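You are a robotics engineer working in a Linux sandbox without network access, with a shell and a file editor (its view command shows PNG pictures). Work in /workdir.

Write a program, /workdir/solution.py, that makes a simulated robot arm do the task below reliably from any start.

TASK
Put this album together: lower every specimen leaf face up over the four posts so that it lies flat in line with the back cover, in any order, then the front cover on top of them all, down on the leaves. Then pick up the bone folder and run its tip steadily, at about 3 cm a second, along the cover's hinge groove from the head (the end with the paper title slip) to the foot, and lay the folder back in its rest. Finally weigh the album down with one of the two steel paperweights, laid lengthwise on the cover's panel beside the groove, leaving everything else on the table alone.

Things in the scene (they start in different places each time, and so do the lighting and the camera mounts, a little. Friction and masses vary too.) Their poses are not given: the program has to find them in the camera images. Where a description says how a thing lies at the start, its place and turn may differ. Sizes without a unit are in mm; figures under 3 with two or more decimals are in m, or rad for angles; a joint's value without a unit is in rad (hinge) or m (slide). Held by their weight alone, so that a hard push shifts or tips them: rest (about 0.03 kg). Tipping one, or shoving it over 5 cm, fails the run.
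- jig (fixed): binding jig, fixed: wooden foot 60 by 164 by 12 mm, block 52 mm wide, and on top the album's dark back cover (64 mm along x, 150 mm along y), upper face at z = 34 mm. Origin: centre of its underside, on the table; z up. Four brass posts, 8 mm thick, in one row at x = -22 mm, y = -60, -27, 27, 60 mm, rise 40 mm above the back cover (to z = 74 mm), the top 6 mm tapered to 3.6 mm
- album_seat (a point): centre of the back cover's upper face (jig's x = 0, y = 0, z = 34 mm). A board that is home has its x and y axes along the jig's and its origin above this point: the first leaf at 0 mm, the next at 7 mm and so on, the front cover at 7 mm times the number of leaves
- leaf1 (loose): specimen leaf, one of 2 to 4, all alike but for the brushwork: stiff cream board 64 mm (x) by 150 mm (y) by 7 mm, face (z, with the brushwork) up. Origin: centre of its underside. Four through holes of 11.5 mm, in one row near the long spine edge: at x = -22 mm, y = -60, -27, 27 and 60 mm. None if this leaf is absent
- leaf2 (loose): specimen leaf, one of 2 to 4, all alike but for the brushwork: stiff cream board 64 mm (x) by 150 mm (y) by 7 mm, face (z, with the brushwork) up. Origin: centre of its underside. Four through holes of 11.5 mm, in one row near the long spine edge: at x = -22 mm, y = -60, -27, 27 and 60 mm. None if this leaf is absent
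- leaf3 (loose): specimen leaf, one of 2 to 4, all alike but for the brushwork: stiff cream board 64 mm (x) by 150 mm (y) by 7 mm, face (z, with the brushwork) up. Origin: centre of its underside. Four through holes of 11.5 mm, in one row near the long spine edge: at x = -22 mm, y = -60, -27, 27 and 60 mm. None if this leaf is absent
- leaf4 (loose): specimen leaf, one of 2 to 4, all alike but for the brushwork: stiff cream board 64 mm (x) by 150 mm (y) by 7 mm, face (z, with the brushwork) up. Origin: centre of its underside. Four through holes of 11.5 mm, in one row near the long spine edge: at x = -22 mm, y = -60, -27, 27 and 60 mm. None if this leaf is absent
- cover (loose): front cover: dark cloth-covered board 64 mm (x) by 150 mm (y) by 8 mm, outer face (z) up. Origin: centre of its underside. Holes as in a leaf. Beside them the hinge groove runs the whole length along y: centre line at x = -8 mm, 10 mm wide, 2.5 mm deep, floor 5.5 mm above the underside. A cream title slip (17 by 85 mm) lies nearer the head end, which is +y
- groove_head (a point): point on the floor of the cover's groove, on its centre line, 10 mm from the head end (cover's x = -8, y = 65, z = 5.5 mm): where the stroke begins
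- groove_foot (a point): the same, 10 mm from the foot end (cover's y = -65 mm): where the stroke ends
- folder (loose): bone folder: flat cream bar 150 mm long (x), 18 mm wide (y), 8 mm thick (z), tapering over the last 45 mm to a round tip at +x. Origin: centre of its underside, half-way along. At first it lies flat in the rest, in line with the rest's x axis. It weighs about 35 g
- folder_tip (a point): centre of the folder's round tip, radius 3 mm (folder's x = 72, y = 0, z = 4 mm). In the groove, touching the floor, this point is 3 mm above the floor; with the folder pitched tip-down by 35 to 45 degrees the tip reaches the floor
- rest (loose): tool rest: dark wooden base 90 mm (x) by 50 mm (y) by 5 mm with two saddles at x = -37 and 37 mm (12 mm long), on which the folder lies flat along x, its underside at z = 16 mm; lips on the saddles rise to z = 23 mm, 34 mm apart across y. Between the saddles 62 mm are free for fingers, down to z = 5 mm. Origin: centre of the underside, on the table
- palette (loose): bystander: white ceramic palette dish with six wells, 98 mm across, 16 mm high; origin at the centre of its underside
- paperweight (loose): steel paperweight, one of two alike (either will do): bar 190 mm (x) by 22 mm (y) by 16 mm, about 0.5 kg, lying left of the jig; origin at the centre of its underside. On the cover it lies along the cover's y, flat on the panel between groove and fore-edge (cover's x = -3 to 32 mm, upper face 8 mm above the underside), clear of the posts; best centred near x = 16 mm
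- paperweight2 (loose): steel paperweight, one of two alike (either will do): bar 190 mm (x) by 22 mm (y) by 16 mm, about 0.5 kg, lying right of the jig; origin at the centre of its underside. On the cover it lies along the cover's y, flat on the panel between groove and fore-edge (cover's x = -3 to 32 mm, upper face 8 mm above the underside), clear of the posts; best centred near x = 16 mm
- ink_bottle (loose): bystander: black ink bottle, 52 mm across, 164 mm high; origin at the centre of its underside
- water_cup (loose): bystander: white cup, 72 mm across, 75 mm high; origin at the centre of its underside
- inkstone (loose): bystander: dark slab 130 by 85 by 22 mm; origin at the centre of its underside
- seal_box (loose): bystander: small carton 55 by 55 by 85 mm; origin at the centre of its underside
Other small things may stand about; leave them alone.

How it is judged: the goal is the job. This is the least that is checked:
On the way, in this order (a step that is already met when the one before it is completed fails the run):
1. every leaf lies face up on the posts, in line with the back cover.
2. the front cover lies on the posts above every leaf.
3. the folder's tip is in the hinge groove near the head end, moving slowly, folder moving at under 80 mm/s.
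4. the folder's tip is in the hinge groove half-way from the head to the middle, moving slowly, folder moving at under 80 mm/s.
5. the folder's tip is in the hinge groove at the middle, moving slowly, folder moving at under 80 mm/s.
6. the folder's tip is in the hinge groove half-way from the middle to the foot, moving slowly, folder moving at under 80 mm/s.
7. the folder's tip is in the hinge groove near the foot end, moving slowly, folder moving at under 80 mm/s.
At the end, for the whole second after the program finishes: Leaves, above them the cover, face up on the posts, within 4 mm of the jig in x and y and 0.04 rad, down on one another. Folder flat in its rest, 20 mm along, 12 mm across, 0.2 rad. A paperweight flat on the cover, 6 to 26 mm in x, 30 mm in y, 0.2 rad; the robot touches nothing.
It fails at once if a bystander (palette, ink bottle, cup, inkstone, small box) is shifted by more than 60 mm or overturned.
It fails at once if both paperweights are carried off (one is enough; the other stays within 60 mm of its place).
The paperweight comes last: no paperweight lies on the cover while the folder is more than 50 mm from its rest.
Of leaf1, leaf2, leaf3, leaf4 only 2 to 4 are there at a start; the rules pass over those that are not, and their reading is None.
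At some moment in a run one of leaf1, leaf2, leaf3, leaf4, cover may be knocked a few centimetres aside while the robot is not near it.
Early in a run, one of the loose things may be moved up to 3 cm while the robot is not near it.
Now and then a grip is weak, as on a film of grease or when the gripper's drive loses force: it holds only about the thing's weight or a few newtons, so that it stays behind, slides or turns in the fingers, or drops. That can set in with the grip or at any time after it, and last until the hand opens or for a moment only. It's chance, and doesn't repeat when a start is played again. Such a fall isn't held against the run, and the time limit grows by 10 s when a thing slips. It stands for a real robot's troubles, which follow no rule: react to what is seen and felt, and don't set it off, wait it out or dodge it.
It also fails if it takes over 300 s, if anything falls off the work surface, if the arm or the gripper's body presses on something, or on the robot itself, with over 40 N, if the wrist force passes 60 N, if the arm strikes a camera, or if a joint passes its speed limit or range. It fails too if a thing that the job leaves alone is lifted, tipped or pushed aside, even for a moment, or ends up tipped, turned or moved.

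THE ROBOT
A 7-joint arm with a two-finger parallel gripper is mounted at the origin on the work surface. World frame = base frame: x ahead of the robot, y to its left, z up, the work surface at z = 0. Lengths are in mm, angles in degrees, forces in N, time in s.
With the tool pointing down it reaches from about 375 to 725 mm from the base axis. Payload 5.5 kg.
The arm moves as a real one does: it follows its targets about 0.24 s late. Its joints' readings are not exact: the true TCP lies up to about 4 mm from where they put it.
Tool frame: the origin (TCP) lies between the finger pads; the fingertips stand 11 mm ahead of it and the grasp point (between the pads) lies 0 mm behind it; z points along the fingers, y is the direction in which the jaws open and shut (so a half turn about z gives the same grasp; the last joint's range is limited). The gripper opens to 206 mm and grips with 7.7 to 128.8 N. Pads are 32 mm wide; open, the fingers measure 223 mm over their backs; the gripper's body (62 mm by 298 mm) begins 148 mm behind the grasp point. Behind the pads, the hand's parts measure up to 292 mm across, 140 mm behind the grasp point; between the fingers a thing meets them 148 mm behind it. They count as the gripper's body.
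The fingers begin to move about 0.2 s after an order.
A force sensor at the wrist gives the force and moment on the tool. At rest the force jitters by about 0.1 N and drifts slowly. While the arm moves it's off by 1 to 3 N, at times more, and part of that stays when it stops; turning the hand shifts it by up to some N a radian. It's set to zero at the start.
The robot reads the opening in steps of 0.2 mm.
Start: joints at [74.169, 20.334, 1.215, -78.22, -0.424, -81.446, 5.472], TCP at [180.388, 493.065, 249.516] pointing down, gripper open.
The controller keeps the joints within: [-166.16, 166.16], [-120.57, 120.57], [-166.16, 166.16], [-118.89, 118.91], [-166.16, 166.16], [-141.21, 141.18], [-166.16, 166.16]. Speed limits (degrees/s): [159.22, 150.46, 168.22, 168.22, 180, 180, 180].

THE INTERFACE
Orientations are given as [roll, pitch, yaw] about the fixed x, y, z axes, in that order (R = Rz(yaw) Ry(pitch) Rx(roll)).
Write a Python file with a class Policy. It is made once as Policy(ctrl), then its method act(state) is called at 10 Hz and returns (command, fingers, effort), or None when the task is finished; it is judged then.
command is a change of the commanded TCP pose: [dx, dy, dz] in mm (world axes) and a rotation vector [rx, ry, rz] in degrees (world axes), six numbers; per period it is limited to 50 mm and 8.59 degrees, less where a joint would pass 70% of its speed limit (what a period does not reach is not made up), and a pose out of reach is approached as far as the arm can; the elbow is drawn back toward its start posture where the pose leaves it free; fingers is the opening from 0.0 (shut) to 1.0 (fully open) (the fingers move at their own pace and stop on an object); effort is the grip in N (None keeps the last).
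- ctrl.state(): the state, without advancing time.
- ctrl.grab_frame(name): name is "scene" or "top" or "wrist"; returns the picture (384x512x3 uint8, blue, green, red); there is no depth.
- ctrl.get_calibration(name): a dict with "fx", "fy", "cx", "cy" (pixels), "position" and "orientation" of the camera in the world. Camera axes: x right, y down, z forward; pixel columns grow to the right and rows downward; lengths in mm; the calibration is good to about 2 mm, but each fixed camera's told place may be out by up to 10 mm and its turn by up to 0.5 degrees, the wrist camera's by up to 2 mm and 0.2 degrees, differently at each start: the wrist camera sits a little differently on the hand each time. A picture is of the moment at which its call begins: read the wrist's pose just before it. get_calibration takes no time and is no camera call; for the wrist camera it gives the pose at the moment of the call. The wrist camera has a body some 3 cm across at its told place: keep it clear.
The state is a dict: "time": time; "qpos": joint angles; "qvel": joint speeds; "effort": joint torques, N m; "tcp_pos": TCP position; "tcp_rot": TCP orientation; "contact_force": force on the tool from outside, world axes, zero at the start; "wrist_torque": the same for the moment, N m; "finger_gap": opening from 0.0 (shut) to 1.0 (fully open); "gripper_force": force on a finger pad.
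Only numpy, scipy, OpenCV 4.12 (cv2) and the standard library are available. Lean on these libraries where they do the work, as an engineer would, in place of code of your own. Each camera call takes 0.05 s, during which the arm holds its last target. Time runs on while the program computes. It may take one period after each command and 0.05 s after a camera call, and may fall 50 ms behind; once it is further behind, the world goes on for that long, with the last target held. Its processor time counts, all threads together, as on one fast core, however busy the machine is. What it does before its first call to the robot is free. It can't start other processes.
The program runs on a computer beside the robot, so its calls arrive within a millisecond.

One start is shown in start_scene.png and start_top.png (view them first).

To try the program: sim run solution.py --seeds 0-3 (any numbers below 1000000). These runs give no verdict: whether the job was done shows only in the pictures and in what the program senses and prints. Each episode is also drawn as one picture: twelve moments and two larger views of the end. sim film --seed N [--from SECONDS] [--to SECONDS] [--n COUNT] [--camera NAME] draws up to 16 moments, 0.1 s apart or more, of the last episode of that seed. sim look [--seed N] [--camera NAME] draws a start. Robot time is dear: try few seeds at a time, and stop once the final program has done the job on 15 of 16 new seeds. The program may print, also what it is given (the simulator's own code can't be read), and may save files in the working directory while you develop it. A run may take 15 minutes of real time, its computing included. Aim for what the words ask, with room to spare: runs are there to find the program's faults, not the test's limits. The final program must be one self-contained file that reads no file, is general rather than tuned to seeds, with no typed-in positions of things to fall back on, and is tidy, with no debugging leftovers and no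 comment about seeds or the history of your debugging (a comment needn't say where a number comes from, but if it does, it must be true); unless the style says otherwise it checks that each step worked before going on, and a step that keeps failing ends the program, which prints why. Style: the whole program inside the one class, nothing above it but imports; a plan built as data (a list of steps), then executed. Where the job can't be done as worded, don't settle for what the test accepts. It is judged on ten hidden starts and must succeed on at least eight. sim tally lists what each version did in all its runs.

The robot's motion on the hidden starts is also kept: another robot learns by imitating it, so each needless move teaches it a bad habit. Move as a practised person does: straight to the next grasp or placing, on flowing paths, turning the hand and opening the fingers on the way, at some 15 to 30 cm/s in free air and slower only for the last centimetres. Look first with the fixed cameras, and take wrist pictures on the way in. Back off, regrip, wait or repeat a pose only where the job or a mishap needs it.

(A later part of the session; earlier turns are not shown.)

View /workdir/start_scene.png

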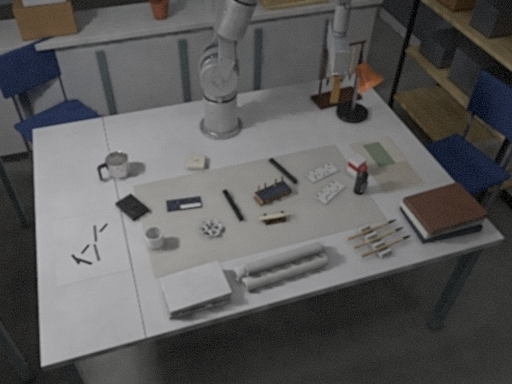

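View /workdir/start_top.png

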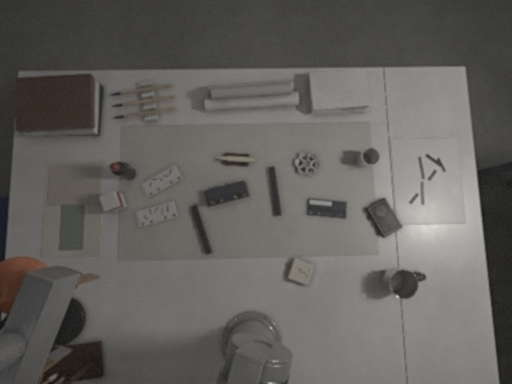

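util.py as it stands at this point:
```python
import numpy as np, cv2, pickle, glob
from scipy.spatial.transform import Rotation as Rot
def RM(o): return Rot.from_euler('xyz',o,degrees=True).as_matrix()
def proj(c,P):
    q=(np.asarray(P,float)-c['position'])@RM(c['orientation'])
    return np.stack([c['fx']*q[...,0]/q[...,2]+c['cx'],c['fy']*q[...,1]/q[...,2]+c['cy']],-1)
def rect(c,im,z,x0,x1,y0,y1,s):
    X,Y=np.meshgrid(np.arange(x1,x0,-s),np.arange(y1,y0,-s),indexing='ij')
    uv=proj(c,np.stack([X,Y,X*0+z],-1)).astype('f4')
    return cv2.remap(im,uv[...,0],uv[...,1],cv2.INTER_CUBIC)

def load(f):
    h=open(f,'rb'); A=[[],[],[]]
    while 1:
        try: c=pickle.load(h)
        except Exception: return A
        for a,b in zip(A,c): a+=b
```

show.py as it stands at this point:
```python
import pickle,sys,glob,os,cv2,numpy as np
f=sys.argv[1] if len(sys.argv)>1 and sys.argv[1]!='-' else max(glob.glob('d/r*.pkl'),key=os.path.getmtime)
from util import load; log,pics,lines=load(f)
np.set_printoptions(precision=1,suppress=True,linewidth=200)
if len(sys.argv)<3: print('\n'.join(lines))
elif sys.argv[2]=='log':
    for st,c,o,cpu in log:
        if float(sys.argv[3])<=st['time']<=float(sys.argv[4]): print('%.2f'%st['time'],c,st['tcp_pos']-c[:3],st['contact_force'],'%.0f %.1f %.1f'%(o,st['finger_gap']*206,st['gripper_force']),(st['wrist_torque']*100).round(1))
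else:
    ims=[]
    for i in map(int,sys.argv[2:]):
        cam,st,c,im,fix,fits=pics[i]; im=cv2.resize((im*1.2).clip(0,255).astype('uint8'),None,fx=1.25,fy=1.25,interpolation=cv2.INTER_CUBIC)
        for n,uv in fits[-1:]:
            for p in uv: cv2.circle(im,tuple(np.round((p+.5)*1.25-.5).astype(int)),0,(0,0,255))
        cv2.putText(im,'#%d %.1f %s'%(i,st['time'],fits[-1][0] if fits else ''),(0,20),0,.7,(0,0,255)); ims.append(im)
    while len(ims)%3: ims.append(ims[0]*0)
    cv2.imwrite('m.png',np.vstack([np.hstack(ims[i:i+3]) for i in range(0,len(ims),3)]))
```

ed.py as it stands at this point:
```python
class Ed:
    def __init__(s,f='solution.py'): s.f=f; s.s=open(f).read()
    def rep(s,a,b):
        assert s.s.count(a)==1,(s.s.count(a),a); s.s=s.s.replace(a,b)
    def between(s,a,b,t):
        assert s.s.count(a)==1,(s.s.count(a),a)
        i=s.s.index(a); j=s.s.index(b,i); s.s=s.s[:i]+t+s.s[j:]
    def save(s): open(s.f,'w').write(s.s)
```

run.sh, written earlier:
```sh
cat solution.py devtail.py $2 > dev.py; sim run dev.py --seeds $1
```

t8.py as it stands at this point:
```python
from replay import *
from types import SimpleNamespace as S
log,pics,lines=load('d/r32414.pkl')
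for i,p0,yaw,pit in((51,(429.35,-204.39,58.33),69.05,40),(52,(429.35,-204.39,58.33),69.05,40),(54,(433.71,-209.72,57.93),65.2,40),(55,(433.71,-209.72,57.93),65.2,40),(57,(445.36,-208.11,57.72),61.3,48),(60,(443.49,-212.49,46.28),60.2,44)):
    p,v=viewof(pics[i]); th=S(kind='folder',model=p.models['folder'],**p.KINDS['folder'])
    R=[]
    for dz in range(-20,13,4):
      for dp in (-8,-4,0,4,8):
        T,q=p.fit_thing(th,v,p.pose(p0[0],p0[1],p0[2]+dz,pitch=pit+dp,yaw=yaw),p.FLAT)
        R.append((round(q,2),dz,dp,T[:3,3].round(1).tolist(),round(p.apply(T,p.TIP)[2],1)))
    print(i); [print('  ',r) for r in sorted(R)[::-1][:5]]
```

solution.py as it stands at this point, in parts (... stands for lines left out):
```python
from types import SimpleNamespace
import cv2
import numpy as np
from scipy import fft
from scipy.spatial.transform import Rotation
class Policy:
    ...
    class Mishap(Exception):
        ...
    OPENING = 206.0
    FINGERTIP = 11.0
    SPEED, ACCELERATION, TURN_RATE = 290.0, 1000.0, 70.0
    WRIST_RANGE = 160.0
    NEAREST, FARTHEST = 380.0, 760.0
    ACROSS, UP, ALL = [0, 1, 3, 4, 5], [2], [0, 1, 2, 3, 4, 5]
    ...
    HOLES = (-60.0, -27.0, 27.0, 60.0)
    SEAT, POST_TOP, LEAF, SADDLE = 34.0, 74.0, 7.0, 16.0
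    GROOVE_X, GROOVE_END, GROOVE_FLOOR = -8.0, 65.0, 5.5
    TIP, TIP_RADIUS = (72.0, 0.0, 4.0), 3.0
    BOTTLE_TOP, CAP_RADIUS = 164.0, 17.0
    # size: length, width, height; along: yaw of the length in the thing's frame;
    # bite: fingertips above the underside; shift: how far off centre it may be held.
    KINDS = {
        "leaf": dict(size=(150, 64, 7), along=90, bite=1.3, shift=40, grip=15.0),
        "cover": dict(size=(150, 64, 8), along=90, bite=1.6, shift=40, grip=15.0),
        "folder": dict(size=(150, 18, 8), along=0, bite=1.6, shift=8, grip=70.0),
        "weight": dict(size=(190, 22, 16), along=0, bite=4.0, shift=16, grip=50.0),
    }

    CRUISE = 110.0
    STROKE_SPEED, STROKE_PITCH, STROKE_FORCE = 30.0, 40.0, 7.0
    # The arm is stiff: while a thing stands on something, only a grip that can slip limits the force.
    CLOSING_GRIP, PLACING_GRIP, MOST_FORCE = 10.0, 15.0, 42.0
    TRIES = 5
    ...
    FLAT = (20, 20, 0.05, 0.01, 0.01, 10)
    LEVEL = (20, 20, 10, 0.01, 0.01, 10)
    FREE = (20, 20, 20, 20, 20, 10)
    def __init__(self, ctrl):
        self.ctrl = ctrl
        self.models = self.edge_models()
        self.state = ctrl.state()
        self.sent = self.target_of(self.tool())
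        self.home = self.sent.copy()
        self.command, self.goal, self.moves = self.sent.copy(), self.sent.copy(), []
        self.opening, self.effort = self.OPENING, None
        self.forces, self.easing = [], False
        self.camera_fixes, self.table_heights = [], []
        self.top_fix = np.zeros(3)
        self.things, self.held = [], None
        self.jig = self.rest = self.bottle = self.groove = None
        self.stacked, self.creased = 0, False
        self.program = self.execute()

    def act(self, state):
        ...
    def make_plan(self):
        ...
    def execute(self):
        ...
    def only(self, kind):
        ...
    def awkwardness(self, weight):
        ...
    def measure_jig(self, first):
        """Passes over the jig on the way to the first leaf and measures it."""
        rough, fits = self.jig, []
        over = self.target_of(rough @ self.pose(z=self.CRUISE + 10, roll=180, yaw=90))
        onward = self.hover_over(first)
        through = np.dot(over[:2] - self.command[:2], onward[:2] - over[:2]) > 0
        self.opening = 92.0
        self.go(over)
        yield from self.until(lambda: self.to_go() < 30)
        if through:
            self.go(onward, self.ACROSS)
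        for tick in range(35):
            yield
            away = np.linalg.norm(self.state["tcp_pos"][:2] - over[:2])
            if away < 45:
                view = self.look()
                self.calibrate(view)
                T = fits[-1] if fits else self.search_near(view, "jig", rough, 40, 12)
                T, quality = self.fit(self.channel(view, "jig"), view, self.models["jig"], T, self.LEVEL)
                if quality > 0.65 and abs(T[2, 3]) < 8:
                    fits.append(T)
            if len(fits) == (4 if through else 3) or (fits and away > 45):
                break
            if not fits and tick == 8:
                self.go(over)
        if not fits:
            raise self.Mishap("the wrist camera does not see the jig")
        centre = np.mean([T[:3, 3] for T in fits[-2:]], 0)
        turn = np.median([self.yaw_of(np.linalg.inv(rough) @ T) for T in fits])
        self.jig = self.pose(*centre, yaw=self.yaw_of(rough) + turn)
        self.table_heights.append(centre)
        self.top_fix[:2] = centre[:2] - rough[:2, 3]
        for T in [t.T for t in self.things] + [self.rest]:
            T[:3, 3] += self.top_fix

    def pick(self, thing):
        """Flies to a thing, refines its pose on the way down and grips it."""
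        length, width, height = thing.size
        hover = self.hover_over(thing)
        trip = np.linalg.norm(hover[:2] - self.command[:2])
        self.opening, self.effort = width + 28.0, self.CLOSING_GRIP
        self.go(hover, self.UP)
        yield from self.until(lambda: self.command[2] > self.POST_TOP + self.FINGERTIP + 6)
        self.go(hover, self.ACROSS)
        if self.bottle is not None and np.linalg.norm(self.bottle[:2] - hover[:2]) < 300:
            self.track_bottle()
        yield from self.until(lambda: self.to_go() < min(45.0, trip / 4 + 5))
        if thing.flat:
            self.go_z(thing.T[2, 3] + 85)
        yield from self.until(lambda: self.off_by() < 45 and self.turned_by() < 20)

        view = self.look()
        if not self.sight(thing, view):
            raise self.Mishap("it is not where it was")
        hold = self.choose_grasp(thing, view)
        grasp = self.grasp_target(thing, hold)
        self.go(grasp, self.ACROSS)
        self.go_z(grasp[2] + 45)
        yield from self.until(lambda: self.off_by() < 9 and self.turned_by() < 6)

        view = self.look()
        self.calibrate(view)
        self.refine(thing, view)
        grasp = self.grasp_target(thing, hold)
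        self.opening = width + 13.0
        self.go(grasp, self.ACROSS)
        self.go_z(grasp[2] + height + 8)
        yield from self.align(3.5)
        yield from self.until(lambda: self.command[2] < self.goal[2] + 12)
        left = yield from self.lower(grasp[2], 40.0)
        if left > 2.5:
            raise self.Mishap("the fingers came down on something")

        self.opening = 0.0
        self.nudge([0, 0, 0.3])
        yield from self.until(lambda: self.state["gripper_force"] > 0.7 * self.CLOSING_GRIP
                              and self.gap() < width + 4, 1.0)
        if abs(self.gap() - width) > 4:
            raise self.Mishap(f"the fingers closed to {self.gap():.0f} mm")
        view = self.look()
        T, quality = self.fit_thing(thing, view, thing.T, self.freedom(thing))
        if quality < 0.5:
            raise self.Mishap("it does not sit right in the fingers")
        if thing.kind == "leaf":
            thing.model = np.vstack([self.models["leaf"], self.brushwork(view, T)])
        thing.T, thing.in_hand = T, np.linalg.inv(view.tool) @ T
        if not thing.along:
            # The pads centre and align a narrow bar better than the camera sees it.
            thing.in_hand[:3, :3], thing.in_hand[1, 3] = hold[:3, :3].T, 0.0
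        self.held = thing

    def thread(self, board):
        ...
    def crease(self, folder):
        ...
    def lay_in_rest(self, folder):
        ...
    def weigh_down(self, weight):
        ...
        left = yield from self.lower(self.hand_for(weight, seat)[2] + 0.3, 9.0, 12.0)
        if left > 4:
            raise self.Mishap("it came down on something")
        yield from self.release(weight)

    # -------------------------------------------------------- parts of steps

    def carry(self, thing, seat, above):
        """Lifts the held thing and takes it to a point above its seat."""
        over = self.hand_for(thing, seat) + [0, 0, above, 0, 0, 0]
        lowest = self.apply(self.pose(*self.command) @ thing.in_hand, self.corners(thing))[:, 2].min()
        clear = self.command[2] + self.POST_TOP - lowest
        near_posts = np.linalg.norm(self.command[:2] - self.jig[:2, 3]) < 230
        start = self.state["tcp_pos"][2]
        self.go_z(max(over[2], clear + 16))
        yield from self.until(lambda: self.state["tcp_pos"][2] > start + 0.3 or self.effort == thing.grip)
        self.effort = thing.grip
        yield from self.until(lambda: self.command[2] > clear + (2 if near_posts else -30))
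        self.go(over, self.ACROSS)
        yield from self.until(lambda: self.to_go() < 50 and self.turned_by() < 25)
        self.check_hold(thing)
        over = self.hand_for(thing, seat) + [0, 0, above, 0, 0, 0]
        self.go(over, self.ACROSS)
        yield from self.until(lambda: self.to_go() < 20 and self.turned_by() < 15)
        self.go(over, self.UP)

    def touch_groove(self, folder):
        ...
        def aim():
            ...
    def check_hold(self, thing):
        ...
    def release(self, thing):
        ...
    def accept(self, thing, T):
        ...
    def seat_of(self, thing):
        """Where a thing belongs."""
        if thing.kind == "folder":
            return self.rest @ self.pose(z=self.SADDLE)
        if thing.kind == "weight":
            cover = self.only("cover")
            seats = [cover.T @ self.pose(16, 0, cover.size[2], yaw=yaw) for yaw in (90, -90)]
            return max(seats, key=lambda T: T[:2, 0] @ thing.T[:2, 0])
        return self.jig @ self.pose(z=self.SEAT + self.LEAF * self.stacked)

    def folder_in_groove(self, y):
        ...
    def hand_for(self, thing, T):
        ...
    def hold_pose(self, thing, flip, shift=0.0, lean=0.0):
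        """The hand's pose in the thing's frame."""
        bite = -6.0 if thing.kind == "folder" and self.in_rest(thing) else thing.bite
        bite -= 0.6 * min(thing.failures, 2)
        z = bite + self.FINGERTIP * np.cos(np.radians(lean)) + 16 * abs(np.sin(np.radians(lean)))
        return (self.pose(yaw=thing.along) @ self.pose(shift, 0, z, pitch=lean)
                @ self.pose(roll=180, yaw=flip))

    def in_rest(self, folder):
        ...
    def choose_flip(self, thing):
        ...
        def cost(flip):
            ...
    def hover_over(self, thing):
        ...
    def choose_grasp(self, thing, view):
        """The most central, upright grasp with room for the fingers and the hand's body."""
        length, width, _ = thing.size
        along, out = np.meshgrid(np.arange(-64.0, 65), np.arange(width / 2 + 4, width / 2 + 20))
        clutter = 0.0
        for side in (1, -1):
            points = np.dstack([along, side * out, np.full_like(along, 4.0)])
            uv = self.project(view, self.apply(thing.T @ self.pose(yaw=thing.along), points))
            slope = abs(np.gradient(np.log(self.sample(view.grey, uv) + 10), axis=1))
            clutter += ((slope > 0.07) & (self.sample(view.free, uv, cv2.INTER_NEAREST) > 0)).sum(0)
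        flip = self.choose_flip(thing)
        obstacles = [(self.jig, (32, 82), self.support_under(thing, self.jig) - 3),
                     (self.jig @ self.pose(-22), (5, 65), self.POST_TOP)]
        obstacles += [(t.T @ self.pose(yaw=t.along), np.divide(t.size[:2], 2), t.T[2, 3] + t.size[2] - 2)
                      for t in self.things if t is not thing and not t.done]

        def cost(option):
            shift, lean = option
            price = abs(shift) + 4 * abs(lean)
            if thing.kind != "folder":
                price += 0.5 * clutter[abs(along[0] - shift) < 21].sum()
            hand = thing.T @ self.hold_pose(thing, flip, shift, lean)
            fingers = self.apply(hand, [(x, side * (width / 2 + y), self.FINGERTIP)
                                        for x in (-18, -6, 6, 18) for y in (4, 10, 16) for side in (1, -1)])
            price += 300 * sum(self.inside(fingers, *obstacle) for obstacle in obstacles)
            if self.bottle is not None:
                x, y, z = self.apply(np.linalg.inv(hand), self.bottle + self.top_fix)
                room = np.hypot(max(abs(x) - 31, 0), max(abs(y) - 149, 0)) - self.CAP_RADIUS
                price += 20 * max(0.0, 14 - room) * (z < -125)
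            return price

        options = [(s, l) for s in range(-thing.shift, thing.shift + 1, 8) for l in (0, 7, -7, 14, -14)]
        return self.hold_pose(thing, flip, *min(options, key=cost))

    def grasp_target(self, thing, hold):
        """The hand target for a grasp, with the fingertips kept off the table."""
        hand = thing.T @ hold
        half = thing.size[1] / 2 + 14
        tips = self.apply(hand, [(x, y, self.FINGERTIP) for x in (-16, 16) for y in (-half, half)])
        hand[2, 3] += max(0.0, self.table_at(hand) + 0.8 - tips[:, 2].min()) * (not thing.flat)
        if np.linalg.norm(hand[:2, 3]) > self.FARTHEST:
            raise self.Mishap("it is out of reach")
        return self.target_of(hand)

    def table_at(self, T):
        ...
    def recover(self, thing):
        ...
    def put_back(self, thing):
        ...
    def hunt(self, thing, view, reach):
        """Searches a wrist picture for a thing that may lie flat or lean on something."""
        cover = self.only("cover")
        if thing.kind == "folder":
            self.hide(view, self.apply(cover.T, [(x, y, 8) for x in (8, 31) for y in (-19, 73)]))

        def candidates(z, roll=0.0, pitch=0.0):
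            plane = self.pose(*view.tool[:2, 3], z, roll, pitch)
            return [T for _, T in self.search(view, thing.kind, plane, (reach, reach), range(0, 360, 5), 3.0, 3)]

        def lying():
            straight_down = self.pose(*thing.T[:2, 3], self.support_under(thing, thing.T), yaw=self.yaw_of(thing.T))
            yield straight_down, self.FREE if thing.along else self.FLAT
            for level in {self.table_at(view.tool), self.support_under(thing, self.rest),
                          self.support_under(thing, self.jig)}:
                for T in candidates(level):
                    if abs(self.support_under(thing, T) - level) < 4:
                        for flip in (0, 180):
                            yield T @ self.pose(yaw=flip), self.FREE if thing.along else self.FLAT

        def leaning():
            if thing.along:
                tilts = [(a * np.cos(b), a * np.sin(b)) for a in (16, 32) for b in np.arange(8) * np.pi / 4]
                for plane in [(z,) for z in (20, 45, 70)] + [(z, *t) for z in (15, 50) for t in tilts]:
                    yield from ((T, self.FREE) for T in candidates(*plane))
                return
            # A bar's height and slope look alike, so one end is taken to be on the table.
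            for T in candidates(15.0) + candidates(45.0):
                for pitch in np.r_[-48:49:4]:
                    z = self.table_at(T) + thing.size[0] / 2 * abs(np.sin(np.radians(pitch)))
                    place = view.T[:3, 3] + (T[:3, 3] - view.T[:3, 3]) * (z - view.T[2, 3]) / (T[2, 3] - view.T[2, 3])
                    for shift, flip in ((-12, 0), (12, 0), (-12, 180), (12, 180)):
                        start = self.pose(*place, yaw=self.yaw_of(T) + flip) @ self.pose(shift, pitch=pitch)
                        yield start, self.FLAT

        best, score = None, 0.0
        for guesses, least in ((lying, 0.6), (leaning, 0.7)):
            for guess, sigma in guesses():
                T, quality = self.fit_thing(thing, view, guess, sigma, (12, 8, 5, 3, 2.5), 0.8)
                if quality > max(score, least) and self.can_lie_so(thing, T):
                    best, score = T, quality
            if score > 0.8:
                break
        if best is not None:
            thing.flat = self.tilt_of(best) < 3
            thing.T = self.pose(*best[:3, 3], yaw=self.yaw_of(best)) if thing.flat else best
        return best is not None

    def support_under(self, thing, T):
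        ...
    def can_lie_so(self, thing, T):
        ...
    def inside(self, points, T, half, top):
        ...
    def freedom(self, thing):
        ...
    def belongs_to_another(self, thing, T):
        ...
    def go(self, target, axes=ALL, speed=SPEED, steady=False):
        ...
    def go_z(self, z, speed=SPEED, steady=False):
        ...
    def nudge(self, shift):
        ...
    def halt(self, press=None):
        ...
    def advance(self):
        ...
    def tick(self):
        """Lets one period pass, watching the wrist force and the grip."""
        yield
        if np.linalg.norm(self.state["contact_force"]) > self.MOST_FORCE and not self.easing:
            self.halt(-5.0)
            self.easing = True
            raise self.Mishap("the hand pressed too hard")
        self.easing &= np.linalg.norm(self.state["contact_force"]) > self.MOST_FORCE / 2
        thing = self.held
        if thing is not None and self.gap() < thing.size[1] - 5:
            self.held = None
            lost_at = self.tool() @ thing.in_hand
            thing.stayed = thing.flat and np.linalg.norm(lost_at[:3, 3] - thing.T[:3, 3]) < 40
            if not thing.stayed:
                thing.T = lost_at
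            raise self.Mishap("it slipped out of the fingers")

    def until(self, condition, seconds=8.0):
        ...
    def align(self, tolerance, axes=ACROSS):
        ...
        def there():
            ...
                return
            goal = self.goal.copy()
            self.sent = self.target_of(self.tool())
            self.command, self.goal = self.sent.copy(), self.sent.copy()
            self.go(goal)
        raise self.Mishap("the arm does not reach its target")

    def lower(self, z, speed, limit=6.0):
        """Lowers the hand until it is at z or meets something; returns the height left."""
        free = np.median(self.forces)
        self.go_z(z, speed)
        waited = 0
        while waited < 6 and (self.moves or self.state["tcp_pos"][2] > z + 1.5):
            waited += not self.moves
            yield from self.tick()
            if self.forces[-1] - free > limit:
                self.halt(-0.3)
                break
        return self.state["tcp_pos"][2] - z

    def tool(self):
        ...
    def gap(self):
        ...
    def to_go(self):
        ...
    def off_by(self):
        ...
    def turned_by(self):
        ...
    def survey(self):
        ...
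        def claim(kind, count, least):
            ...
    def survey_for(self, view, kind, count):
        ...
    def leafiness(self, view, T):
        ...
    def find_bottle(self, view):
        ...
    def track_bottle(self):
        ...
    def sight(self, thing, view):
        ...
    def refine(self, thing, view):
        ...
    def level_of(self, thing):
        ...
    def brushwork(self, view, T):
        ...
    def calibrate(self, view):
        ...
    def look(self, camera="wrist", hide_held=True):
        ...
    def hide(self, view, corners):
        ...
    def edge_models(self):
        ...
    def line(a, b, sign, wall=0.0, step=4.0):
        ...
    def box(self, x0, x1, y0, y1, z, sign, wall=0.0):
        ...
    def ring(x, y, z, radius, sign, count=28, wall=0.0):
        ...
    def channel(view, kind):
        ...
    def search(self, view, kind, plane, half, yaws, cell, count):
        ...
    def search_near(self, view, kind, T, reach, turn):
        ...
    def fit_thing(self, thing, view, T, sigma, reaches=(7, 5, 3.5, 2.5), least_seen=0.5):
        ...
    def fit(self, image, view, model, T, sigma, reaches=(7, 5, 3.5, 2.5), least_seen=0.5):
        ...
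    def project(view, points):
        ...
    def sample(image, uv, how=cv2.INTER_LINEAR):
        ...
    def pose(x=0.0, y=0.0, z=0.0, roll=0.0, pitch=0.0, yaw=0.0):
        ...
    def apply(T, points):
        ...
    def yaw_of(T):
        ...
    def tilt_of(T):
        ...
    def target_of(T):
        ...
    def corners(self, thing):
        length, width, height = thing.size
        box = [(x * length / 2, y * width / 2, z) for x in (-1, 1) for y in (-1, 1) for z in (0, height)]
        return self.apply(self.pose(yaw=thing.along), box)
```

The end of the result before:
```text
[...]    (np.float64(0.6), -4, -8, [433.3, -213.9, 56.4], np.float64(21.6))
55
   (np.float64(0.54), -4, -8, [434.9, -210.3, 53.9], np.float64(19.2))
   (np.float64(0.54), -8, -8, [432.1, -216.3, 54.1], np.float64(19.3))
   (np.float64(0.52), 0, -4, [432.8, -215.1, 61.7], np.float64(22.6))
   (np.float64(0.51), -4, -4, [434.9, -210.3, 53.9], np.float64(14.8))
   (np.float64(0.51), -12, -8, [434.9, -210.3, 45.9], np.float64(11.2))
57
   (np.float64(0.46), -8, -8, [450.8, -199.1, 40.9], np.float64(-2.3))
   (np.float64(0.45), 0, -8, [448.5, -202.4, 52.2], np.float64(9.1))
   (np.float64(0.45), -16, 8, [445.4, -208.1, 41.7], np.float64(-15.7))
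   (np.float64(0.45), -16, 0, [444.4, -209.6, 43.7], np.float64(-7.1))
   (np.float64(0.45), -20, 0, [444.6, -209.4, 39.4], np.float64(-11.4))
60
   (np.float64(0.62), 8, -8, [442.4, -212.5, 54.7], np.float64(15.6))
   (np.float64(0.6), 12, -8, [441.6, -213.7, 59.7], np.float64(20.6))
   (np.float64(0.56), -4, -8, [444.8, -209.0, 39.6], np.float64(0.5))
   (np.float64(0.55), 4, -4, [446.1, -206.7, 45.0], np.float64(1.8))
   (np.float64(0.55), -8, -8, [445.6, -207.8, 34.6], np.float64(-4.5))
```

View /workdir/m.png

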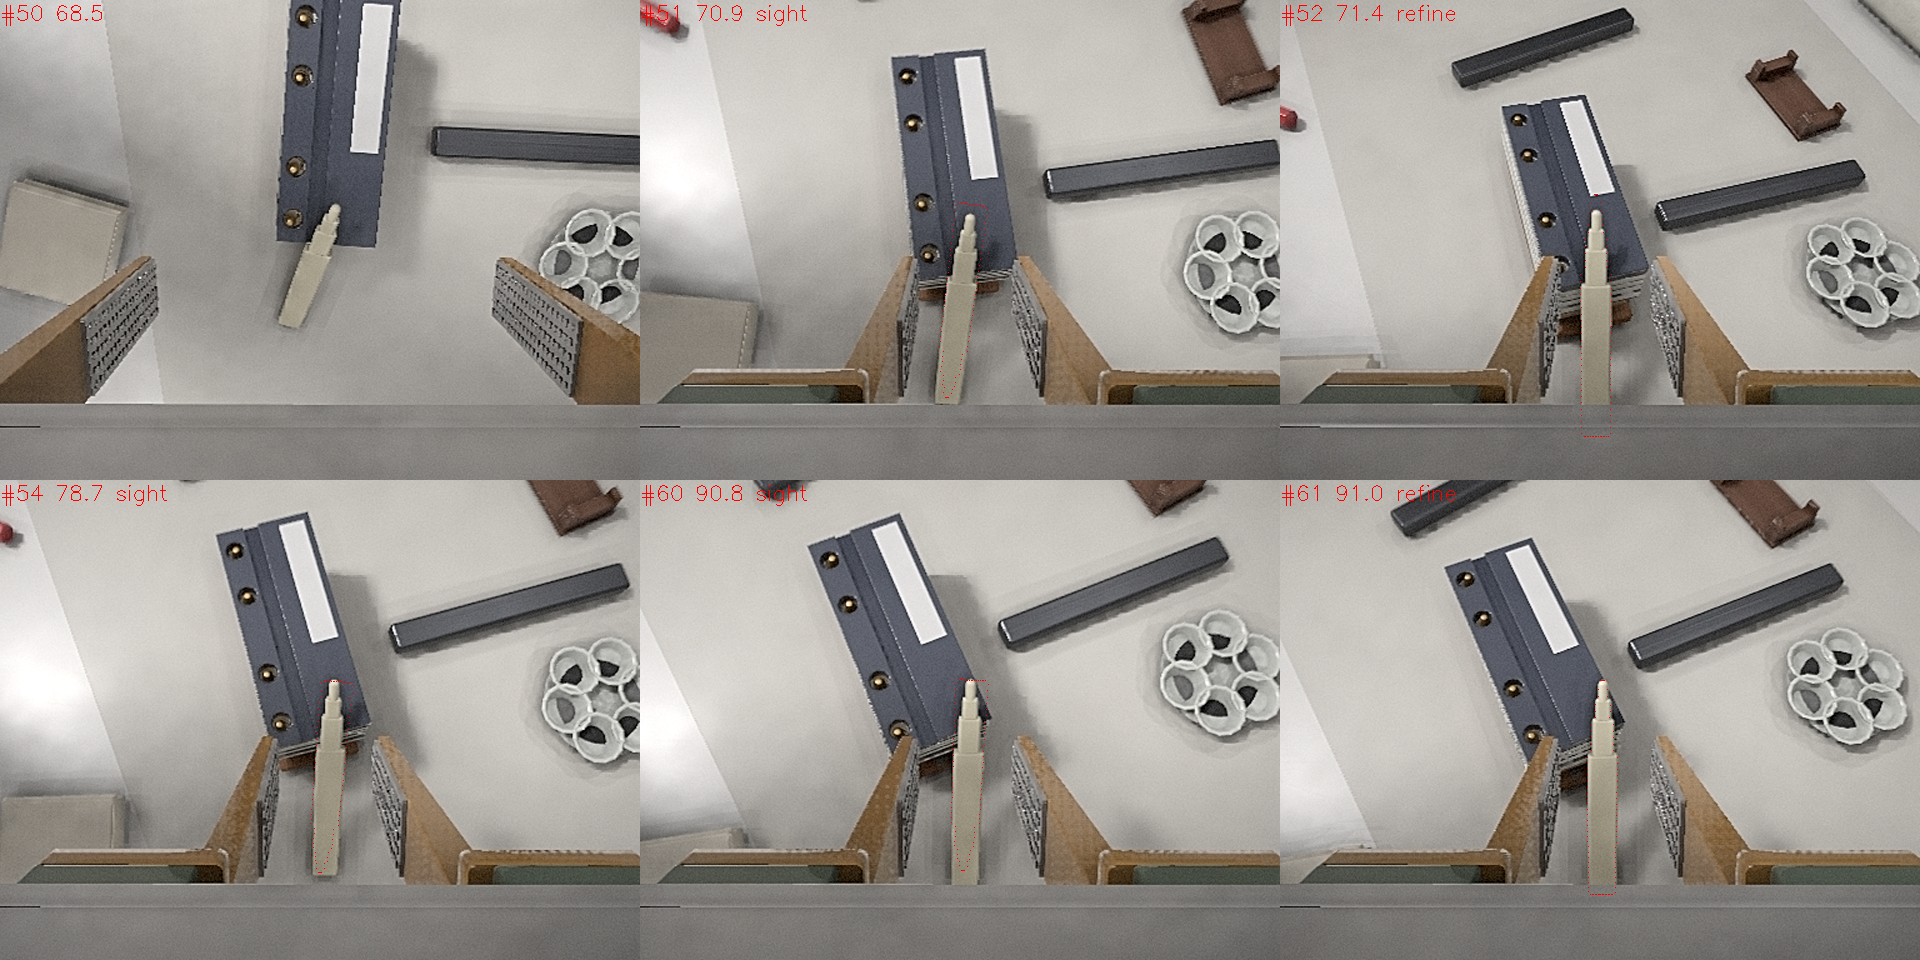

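```bash
cd /workdir && sed -i 's/pitch=pit+dp/pitch=-pit+dp/; s/p.apply(T,p.TIP)\[2\]/p.apply(T,(-75,0,0))[2]/' t8.py && python3 t8.py | sed 's/np.float64//g'
```

```text
51
   ((0.99), -8, -4, [428.2, -206.0, 48.5], (-3.6))
   ((0.97), -8, 0, [427.3, -208.2, 46.8], (-1.4))
   ((0.95), -4, -4, [427.8, -206.7, 51.7], (-0.4))
   ((0.95), -12, 0, [427.8, -207.4, 43.5], (-4.7))
   ((0.92), 0, -4, [427.3, -207.5, 54.9], (2.8))
52
   ((0.97), -8, -4, [428.0, -206.7, 47.8], (-4.3))
   ((0.97), -12, 4, [428.1, -206.7, 44.4], (0.4))
   ((0.96), -8, -8, [428.3, -205.6, 48.6], (-7.1))
   ((0.96), -12, -8, [429.1, -204.3, 46.3], (-9.4))
   ((0.96), -16, -4, [429.6, -203.9, 42.9], (-9.2))
54
   ((0.94), -16, 4, [433.6, -212.9, 39.8], (-4.3))
   ((0.93), -8, 0, [433.6, -212.8, 47.5], (-0.7))
   ((0.92), -20, 4, [434.1, -212.0, 36.5], (-7.6))
   ((0.91), -4, 0, [433.2, -213.4, 50.9], (2.7))
   ((0.9), -16, 8, [432.9, -214.5, 39.0], (-0.7))
55
   ((0.97), -16, 0, [434.8, -210.4, 41.8], (-6.4))
   ((0.97), -16, -8, [435.9, -207.9, 44.8], (-10.9))
   ((0.97), -20, 4, [434.9, -210.2, 38.0], (-6.1))
   ((0.97), -20, 0, [435.4, -209.2, 38.9], (-9.3))
   ((0.97), -20, -4, [435.9, -208.0, 40.3], (-11.8))
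57
   ((0.99), -12, 0, [443.0, -210.8, 41.9], (-13.9))
   ((0.96), -20, 4, [443.4, -210.7, 34.6], (-17.5))
   ((0.95), -16, 0, [443.7, -209.9, 39.1], (-16.6))
   ((0.9), -20, 0, [444.3, -209.0, 36.3], (-19.4))
   ((0.82), -4, -4, [442.8, -210.6, 49.3], (-9.8))
60
   ((0.99), -4, 4, [440.9, -214.9, 39.5], (-8.7))
   ((0.95), -8, 4, [441.5, -214.1, 36.3], (-11.9))
   ((0.94), 0, 0, [441.4, -213.9, 44.1], (-8.0))
   ((0.92), 4, 0, [440.8, -214.7, 47.2], (-4.9))
   ((0.92), -12, 4, [442.1, -213.2, 33.2], (-15.0))
```

```bash
cd /workdir && for f in d/r7997 d/r33341 d/r21755 d/r34100 d/r23789 d/r3447 d/r219737941 d/r219737940 d/r219738067; do python3 - $f.pkl <<'E'
import sys; from util import *
log,pics,lines=load(sys.argv[1]); print(sys.argv[1],[l for l in lines if 'RECOVER' in l])
r=[(round(s['time'],1),round(s['finger_gap']*206,1),round(s['gripper_force'],2)) for k,(s,c,o,_) in enumerate(log) if o==0 and k>5 and all(l[2]==0 for l in log[k-5:k]) and s['gripper_force']<6]
print(r[:40])
E
done 2>&1 | sed 's/np.float64//g'
```

```text
d/r7997.pkl []
[]
d/r33341.pkl ['15.4 RECOVER leaf']
[(15.0, 63.8, 5.77), (15.1, 63.6, 5.48), (15.2, 63.3, 5.48), (15.3, 62.4, 5.44)]
d/r21755.pkl []
[]
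d/r34100.pkl []
[]
d/r23789.pkl ['62.0 RECOVER weight']
[]
d/r3447.pkl []
[]
d/r219737941.pkl []
[]
d/r219737940.pkl []
[]
d/r219738067.pkl ['39.2 RECOVER folder', '50.8 RECOVER folder']
[(61.5, 18.0, 2.98)]
```

```bash
cd /workdir && python3 show.py d/r33341.pkl log 13.8 15.8; echo; python3 show.py d/r23789.pkl log 60.8 62.3; python3 show.py d/r219738067.pkl log 38.4 39.4;  python3 show.py d/r219738067.pkl log 49.8 51
```

```text
13.84 [489.6 326.1  17.8 180.  -14.  109.4] [ 1.3  4.5 38.8] [-0.9  1.6  1.3] 77 80.3 0.0 [-40.6 -14.5  -0.8]
13.94 [489.6 326.1  15.  180.  -14.  109.4] [ 2.2  4.  32.1] [1.  1.2 1.2] 77 77.5 0.0 [-46.7 -18.9  -1.3]
14.04 [489.6 326.1  14.  180.  -14.  109.4] [ 1.   0.6 19. ] [ 0.8  0.7 -2.2] 77 77.1 0.0 [-60.  -20.    0.2]
14.14 [489.6 326.1  14.  180.  -14.  109.4] [-0.8 -1.3  7.9] [ 0.3 -1.1 -0.6] 77 77.0 0.0 [-61.4 -17.2   1.7]
14.24 [489.6 326.1  14.  180.  -14.  109.4] [-0.9 -0.7  2.9] [-0.4  0.3  0. ] 77 77.0 0.0 [-57.3 -17.6   0.8]
14.34 [489.6 326.1  14.  180.  -14.  109.4] [-0.2  0.2  1.7] [-0.   0.2 -0. ] 77 77.0 0.0 [-52.  -19.   -0.7]
14.44 [489.6 326.1  14.3 180.  -14.  109.4] [0.  0.5 1.2] [-0.1  0.1 -0.1] 0 77.0 0.0 [-50.8 -18.4  -1.9]
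14.54 [489.6 326.1  14.3 180.  -14.  109.4] [-0.2  0.3  0.8] [-0.2  0.3  0.2] 0 77.0 0.0 [-52.6 -18.6  -0.3]
14.64 [489.6 326.1  14.3 180.  -14.  109.4] [-0.7 -0.   0.2] [ 0.   0.4 -0.1] 0 77.0 0.0 [-53.7 -17.6  -0.5]
14.74 [489.6 326.1  19.1 180.  -14.  109.4] [-1.1 -0.3 -5. ] [0.3 0.7 3.9] 0 63.6 10.1 [-13.5 -20.8  -3.3]
14.89 [489.6 326.1  32.4 180.  -14.  109.4] [ -0.6  -0.1 -18.1] [-0.5  0.5 -0.1] 0 63.6 10.0 [-57.4 -16.5   1.5]
14.99 [489.6 326.1  51.6 180.  -14.  109.4] [  0.7   0.5 -36.6] [ 0.9  0.2 -0.2] 0 63.8 5.8 [-50.8 -28.5  -1.1]
15.09 [489.6 326.1  72.9 180.  -14.  109.4] [ -1.1  -0.2 -55.3] [-0.5  0.8 -2. ] 0 63.6 5.5 [-58.8 -19.8  -0.1]
15.19 [489.6 323.6  92.1 180.  -14.  109.1] [ -2.3   1.7 -63.7] [-2.   0.5 -2.6] 0 63.3 5.5 [-59.4 -19.    0.2]
15.29 [489.6 316.5 105.4 180.  -14.  108.4] [ -0.8   9.7 -58.7] [ 0.8  1.5 -2.2] 0 62.4 5.4 [-52.4 -19.1   1.5]
15.39 [489.6 316.5 105.4 180.  -14.  108.4] [  0.7  10.2 -38.5] [-0.3 -0.9  0.5] 75 21.5 0.0 [-49.4 -20.9  -0.6]
15.49 [489.6 316.5 105.4 180.  -14.  108.4] [  1.5   9.  -20.3] [ 0.1 -0.4  1.8] 75 2.6 0.0 [-49.  -17.4  -1.3]
15.59 [489.6 316.5 105.4 180.  -14.  108.4] [ 1.1  6.8 -7.7] [-0.2  0.4  0.8] 75 0.5 0.0 [-47.9 -15.    0.1]
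15.69 [489.6 316.5 105.4 180.  -14.  108.4] [-0.1  4.4 -2.8] [1.  0.3 1.2] 75 16.3 0.0 [-51.3 -14.4   1.8]
15.79 [489.6 316.5 105.4 180.  -14.  108.4] [-1.2  2.3 -2. ] [0.3 0.6 0.4] 75 40.7 0.0 [-54.4 -15.2   0.2]

60.82 [ 457.3 -144.9   21.6  180.     0.     7.3] [ 0.3  0.7 12.6] [-0.1 -0.6 -0.2] 35 35.0 0.0 [ 1.8  4.  -0.1]
60.92 [ 457.3 -144.9   18.2  180.     0.     7.3] [ 1.1  1.  12.6] [ 0.1 -0.6  0.3] 35 35.0 0.0 [1.8 2.2 0.2]
61.02 [ 457.3 -144.9   15.6  180.     0.     7.3] [ 1.1  1.6 11.5] [-1.  -0.1  0.8] 35 35.0 0.0 [7.8 2.4 0.2]
61.12 [ 457.3 -144.9   13.9  180.     0.     7.3] [0.6 1.2 9.3] [-0.3 -1.   0.2] 35 35.0 0.0 [0.5 2.7 0.1]
61.22 [ 457.3 -144.9   13.3  180.     0.     7.3] [0.2 0.9 6.5] [-0.9 -1.2 -0.5] 35 35.0 0.0 [3.8 3.4 1.6]
61.32 [ 457.3 -144.9   13.3  180.     0.     7.3] [0.1 0.7 3.7] [-0.3 -1.4 -0. ] 35 35.0 0.0 [2.5 3.4 0.5]
61.42 [ 457.3 -144.9   13.3  180.     0.     7.3] [0.  0.6 1.9] [-0.3 -0.9  0.3] 35 35.0 0.0 [3.4 3.4 0.2]
61.52 [ 457.3 -144.9   13.3  180.     0.     7.3] [0.1 0.5 1.1] [-0.2 -0.5  0.4] 0 35.0 0.0 [3.8 2.  0.3]
61.62 [ 457.3 -144.9   13.3  180.     0.     7.3] [0.1 0.4 0.6] [-0.2 -0.4  0.1] 0 35.0 0.0 [2.6 3.4 1. ]
61.72 [ 457.3 -144.9   13.3  180.     0.     7.3] [-0.   0.4  0.1] [ 0.4 -0.7  0.3] 0 35.0 0.0 [3.5 3.  1.6]
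61.82 [ 457.3 -144.9   17.9  180.     0.     7.3] [-0.3  0.4 -4.9] [-1.3  1.5 13.6] 0 21.8 49.7 [68.7 36.5 -0.7]
61.97 [ 457.3 -144.9   22.2  180.     0.     7.3] [-0.1  0.2 -9.3] [-9.5  8.9 62.3] 0 21.8 50.0 [292.1 254.9   4. ]
62.07 [ 457.3 -144.9   34.4  180.     0.     7.3] [  0.1   0.1 -21.4] [-0.2 -0.9 -5.8] 0 21.8 25.0 [6.6 7.1 1.4]
62.17 [ 457.3 -144.9   53.2  180.     0.     7.3] [  0.2   0.  -38.5] [ 1.3 -0.7 -7.2] 0 21.8 25.0 [ -4.9 -17.7  -0.1]
62.27 [ 457.3 -144.9   76.2  180.     0.     7.3] [ -4.1   1.1 -56.2] [-0.8 -0.1 -8.8] 0 21.8 25.0 [ 5.7 16.5  1.7]
38.49 [635.  -42.6 118.1 180.    1.   87.3] [  1.4  -1.6 -67.9] [ 0.5  0.1 -0.7] 0 17.2 70.0 [-3.6 -2.   0.5]
38.59 [621.9 -43.3 130.6 180.    3.8  86.6] [ 16.8  -0.  -58.9] [0.5 0.4 0.2] 0 17.2 70.0 [ 2.3 -3.6  1.3]
38.69 [601.5 -44.6 134.9 180.1   8.2  85.7] [ 37.3   1.8 -42.8] [-0.8 -1.7  1.8] 0 17.2 70.0 [-5.7 -2.7  1.1]
38.79 [575.9 -46.1 134.9 180.1  13.8  84.5] [ 59.9   3.4 -25. ] [ 1.3 -1.3 -1.2] 0 17.2 70.0 [-0.2 -1.2  1.2]
38.89 [547.4 -47.9 134.9 180.2  20.   83.1] [ 80.4   4.3 -10.6] [ 2.9 -0.1  2.3] 0 17.2 70.0 [  6.7 -23.2   1.4]
38.99 [518.9 -49.6 134.9 180.3  26.2  81.8] [89.   4.7 -3.4] [ 1.8 -1.3  2.6] 0 17.2 70.0 [ 22.3 -17.1   1.7]
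39.09 [493.2 -51.2 134.9 180.3  31.7  80.6] [86.2  5.5 -1.7] [1.2 0.7 1. ] 0 17.2 70.0 [46.9 -3.7 -1.8]
39.19 [493.2 -51.2 138.5 180.3  31.7  80.6] [58.9  6.  -5.5] [-2.5  0.  -2.2] 0 17.2 70.0 [73.8 11.7 -5.7]
39.34 [493.2 -51.2 147.  180.3  31.7  80.6] [ 22.9   7.9 -12.4] [-2.5  2.4 -1.9] 0 17.2 70.0 [115.7   7.3 -11.8]
49.83 [639.  -42.4  55.  180.   -0.   87.7] [  0.2   0.4 -35. ] [-0.  -0.5  1.5] 0 17.2 70.0 [-9.  -4.4 -1.1]
49.92 [639.  -42.4  77.  180.   -0.   87.7] [ -2.6   0.3 -56. ] [-0.5  0.1 -2.6] 0 17.2 70.0 [ 3.3  1.2 -0.2]
50.02 [639.  -42.4  99.  180.   -0.   87.7] [ -5.6  -0.3 -68.4] [-0.8  0.5 -2.7] 0 17.2 70.0 [ 1.1  9.6 -1. ]
50.12 [634.5 -42.7 117.6 180.    1.   87.5] [  1.5  -0.9 -68. ] [ 0.9 -0.3 -0.4] 0 17.2 70.0 [-3.8 -2.8  0.3]
50.23 [621.5 -43.5 130.1 180.    3.8  86.9] [ 16.8   0.8 -59.1] [-0.9  0.4 -1. ] 0 17.2 70.0 [ 2.3 -2.7  0.8]
50.33 [601.1 -44.8 134.5 180.1   8.2  85.9] [ 37.2   2.8 -43. ] [-0.1 -1.5 -2.3] 0 17.2 70.0 [-9.4 -3.8 -0.6]
50.42 [575.5 -46.5 134.5 180.1  13.8  84.6] [ 59.8   4.7 -25.2] [ 0.4 -1.1 -2.4] 0 17.2 70.0 [-0.1 -1.3  0.3]
50.52 [547.1 -48.4 134.5 180.2  20.   83.2] [ 80.2   5.5 -10.7] [ 2.6 -1.2  3. ] 0 17.2 70.0 [  7.1 -22.5   2.5]
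50.62 [518.6 -50.2 134.5 180.3  26.1  81.8] [88.6  6.  -3.6] [ 2.8 -1.8  1.5] 0 17.2 70.0 [ 21.8 -18.6   2.6]
50.73 [493.  -51.9 134.5 180.3  31.7  80.6] [85.9  6.7 -2. ] [ 0.3 -1.  -0.4] 0 17.2 70.0 [46.4 -7.3  1. ]
50.83 [493.  -51.9 138.1 180.3  31.7  80.6] [58.6  7.1 -5.9] [-1.9 -0.  -3. ] 0 17.2 70.0 [72.3 10.6 -7. ]
50.98 [493.  -51.9 146.7 180.3  31.7  80.6] [ 22.5   8.8 -13. ] [-2.6  1.6 -1.2] 0 17.2 70.0 [115.7   7.4 -11.3]
```

```bash
cd /workdir && cp solution.py v9.py && cat > e1.py <<'E'
from ed import Ed
e=Ed()
e.rep('along=90, bite=1.3,','along=90, bite=1.9,')
e.rep('along=90, bite=1.6,','along=90, bite=2.3,')
e.rep('along=0, bite=1.6,','along=0, bite=2.2,')
e.rep('''        self.camera_fixes, self.table_heights = [], []
''','''        self.camera_fixes, self.table_heights, self.clearance = [], [], 0.0
''')
e.rep('''        length, width, height = thing.size
        hover = self.hover_over(thing)''','''        _, width, height = thing.size
        hover = self.hover_over(thing)''')
e.rep('''        yield from self.until(lambda: self.off_by() < 9 and self.turned_by() < 6)
''','''        yield from self.until(lambda: self.off_by() < 9 and self.turned_by() < 6
                              and self.state["tcp_pos"][2] < grasp[2] + 100)
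''')
e.between('''        left = yield from self.lower(grasp[2], 40.0)''','''        view = self.look()
        T, quality = self.fit_thing(thing, view, thing.T, self.freedom(thing))
        if quality < 0.5''','''        yield from self.reach_down(grasp[2])

        self.opening = 0.0
        yield from self.until(lambda: self.state["gripper_force"] > 0.7 * self.CLOSING_GRIP
                              and self.gap() < width + 4, 1.0)
        if abs(self.gap() - width) > 4:
            self.clearance -= 1.0 * (thing.flat and self.gap() < width)
            raise self.Mishap(f"the fingers closed to {self.gap():.0f} mm")
''')
e.rep('''    def carry(self, thing, seat, above):''','''    def reach_down(self, z):
        """Lowers the open fingers to z, or less far if they meet the table, on which they would jam."""
        for _ in range(3):
            left = yield from self.lower(z, 40.0)
            if left > 3:
                break
            self.nudge([0, 0, 0.3])
            if self.state["gripper_force"] < 1.5:
                return
            z += 1.5
            self.clearance += 1.5
            self.halt(-5.0)
            yield from self.until(lambda: self.state["tcp_pos"][2] > z + 2, 1.0)
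        raise self.Mishap("the fingers came down on something")

    def carry(self, thing, seat, above):''')
e.rep('''        bite -= 0.6 * min(thing.failures, 2)
        z = bite + self.FINGERTIP * np.cos(np.radians(lean)) + 16 * abs(np.sin(np.radians(lean)))
''','''        tilt = np.radians(lean)
        z = bite + self.clearance + self.FINGERTIP * np.cos(tilt) + 16 * abs(np.sin(tilt))
''')
e.rep('''        length, width, _ = thing.size
        along, out''','''        width = thing.size[1]
        along, out''')
e.rep('''self.table_at(hand) + 0.8 - tips''','''self.table_at(hand) + self.clearance + 1.5 - tips''')
e.rep('''            self.halt(-5.0)
            self.easing = True
''','''            self.halt(-8.0)
            self.easing = True
            self.clearance += 1.5 * (self.held is None)
''')
e.rep('''                thing.T = lost_at
''','''                thing.T = lost_at
            if self.command[2] < self.state["tcp_pos"][2]:
                self.halt(-20.0)
''')
e.rep('''        if thing.kind == "folder":
            guesses += [T @ self.pose(yaw=180) for T in guesses]
''','''        elif not thing.along:
            guesses += [self.pose(z=z) @ thing.T for z in (-4, 4, -8, 8, -12, -16)]
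        if thing.kind == "folder" and thing.flat:
            guesses += [T @ self.pose(yaw=180) for T in guesses]
''')
e.save()
E
python3 e1.py; python3 -c "import solution"
```

```bash
cd /workdir && cat > e2.py <<'E'
from ed import Ed
e=Ed()
e.rep('''            left = yield from self.lower(z, 40.0)
''','''            left = yield from self.lower(z, 40.0, near=1.15)
''')
e.rep('''    def lower(self, z, speed, limit=6.0):''','''    def lower(self, z, speed, limit=6.0, near=1.5):''')
e.rep('''        while waited < 6 and (self.moves or self.state["tcp_pos"][2] > z + 1.5):''','''        while waited < 6 and (self.moves or self.state["tcp_pos"][2] > z + near):''')
e.save()
E
python3 e2.py; time sh run.sh 31,32,34,35 drop.py
```

```text
seed 31: ran (7.97 s, 0.52 s of it while the program computed)
  peaks (forces smoothed over 0.04 s; joint_speed as a share of its limit): {'wrist_N': 2.34, 'joint_speed': 0.26}
  printed:
    Traceback (most recent call last):
      File "/workdir/dev.py", line 1116, in act
        try: r=super().act(st)
               ~~~~~~~~~~~^^^^
      File "/workdir/dev.py", line 77, in act
        if next(self.program, "finished") == "finished":
           ~~~~^^^^^^^^^^^^^^^^^^^^^^^^^^
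      File "/workdir/dev.py", line 104, in execute
        yield from step(thing)
      File "/workdir/dev.py", line 1140, in pick
        def pick(s,t): s.say('PICK',t.kind); yield from super().pick(t)
                                             ^^^^^^^^^^^^^^^^^^^^^^^^^^
      File "/workdir/dev.py", line 204, in pick
        yield from self.reach_down(grasp[2])
      File "/workdir/dev.py", line 296, in reach_down
        left = yield from self.lower(z, 40.0, near=1.15)
                          ~~~~~~~~~~^^^^^^^^^^^^^^^^^^^^
    TypeError: Policy.lower() got an unexpected keyword argument 'near'
    d/r15172.pkl
seed 32: ran (7.27 s, 0.52 s of it while the program computed)
  peaks (forces smoothed over 0.04 s; joint_speed as a share of its limit): {'wrist_N': 1.56, 'joint_speed': 0.27}
  printed:
    Traceback (most recent call last):
      File "/workdir/dev.py", line 1116, in act
        try: r=super().act(st)
               ~~~~~~~~~~~^^^^
      File "/workdir/dev.py", line 77, in act
        if next(self.program, "finished") == "finished":
           ~~~~^^^^^^^^^^^^^^^^^^^^^^^^^^
      File "/workdir/dev.py", line 104, in execute
        yield from step(thing)
      File "/workdir/dev.py", line 1140, in pick
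        def pick(s,t): s.say('PICK',t.kind); yield from super().pick(t)
                                             ^^^^^^^^^^^^^^^^^^^^^^^^^^
      File "/workdir/dev.py", line 204, in pick
        yield from self.reach_down(grasp[2])
      File "/workdir/dev.py", line 296, in reach_down
        left = yield from self.lower(z, 40.0, near=1.15)
                          ~~~~~~~~~~^^^^^^^^^^^^^^^^^^^^
    TypeError: Policy.lower() got an unexpected keyword argument 'near'
    d/r27531.pkl
seed 34: ran (7.07 s, 0.53 s of it while the program computed)
  peaks (forces smoothed over 0.04 s; joint_speed as a share of its limit): {'wrist_N': 1.58, 'joint_speed': 0.31}
  printed:
    Traceback (most recent call last):
      File "/workdir/dev.py", line 1116, in act
        try: r=super().act(st)
               ~~~~~~~~~~~^^^^
      File "/workdir/dev.py", line 77, in act
        if next(self.program, "finished") == "finished":
           ~~~~^^^^^^^^^^^^^^^^^^^^^^^^^^
      File "/workdir/dev.py", line 104, in execute
        yield from step(thing)
      File "/workdir/dev.py", line 1140, in pick
        def pick(s,t): s.say('PICK',t.kind); yield from super().pick(t)
                                             ^^^^^^^^^^^^^^^^^^^^^^^^^^
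      File "/workdir/dev.py", line 204, in pick
        yield from self.reach_down(grasp[2])
      File "/workdir/dev.py", line 296, in reach_down
        left = yield from self.lower(z, 40.0, near=1.15)
                          ~~~~~~~~~~^^^^^^^^^^^^^^^^^^^^
    TypeError: Policy.lower() got an unexpected keyword argument 'near'
    d/r8757.pkl
seed 35: ran (7.23 s, 0.48 s of it while the program computed)
  peaks (forces smoothed over 0.04 s; joint_speed as a share of its limit): {'wrist_N': 1.73, 'joint_speed': 0.31}
  printed:
    Traceback (most recent call last):
      File "/workdir/dev.py", line 1116, in act
        try: r=super().act(st)
               ~~~~~~~~~~~^^^^
      File "/workdir/dev.py", line 77, in act
        if next(self.program, "finished") == "finished":
           ~~~~^^^^^^^^^^^^^^^^^^^^^^^^^^
      File "/workdir/dev.py", line 104, in execute
        yield from step(thing)
      File "/workdir/dev.py", line 1140, in pick
        def pick(s,t): s.say('PICK',t.kind); yield from super().pick(t)
                                             ^^^^^^^^^^^^^^^^^^^^^^^^^^
      File "/workdir/dev.py", line 204, in pick
        yield from self.reach_down(grasp[2])
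      File "/workdir/dev.py", line 296, in reach_down
        left = yield from self.lower(z, 40.0, near=1.15)
                          ~~~~~~~~~~^^^^^^^^^^^^^^^^^^^^
    TypeError: Policy.lower() got an unexpected keyword argument 'near'
    d/r28470.pkl
seed 31 drawn, picture: /workdir/pics/film_29_31.png
seed 32 drawn, picture: /workdir/pics/film_29_32.png
seed 34 drawn, picture: /workdir/pics/film_29_34.png
seed 35 drawn, picture: /workdir/pics/film_29_35.png
4 run

real	0m12.743s
user	0m0.038s
sys	0m0.013s
```

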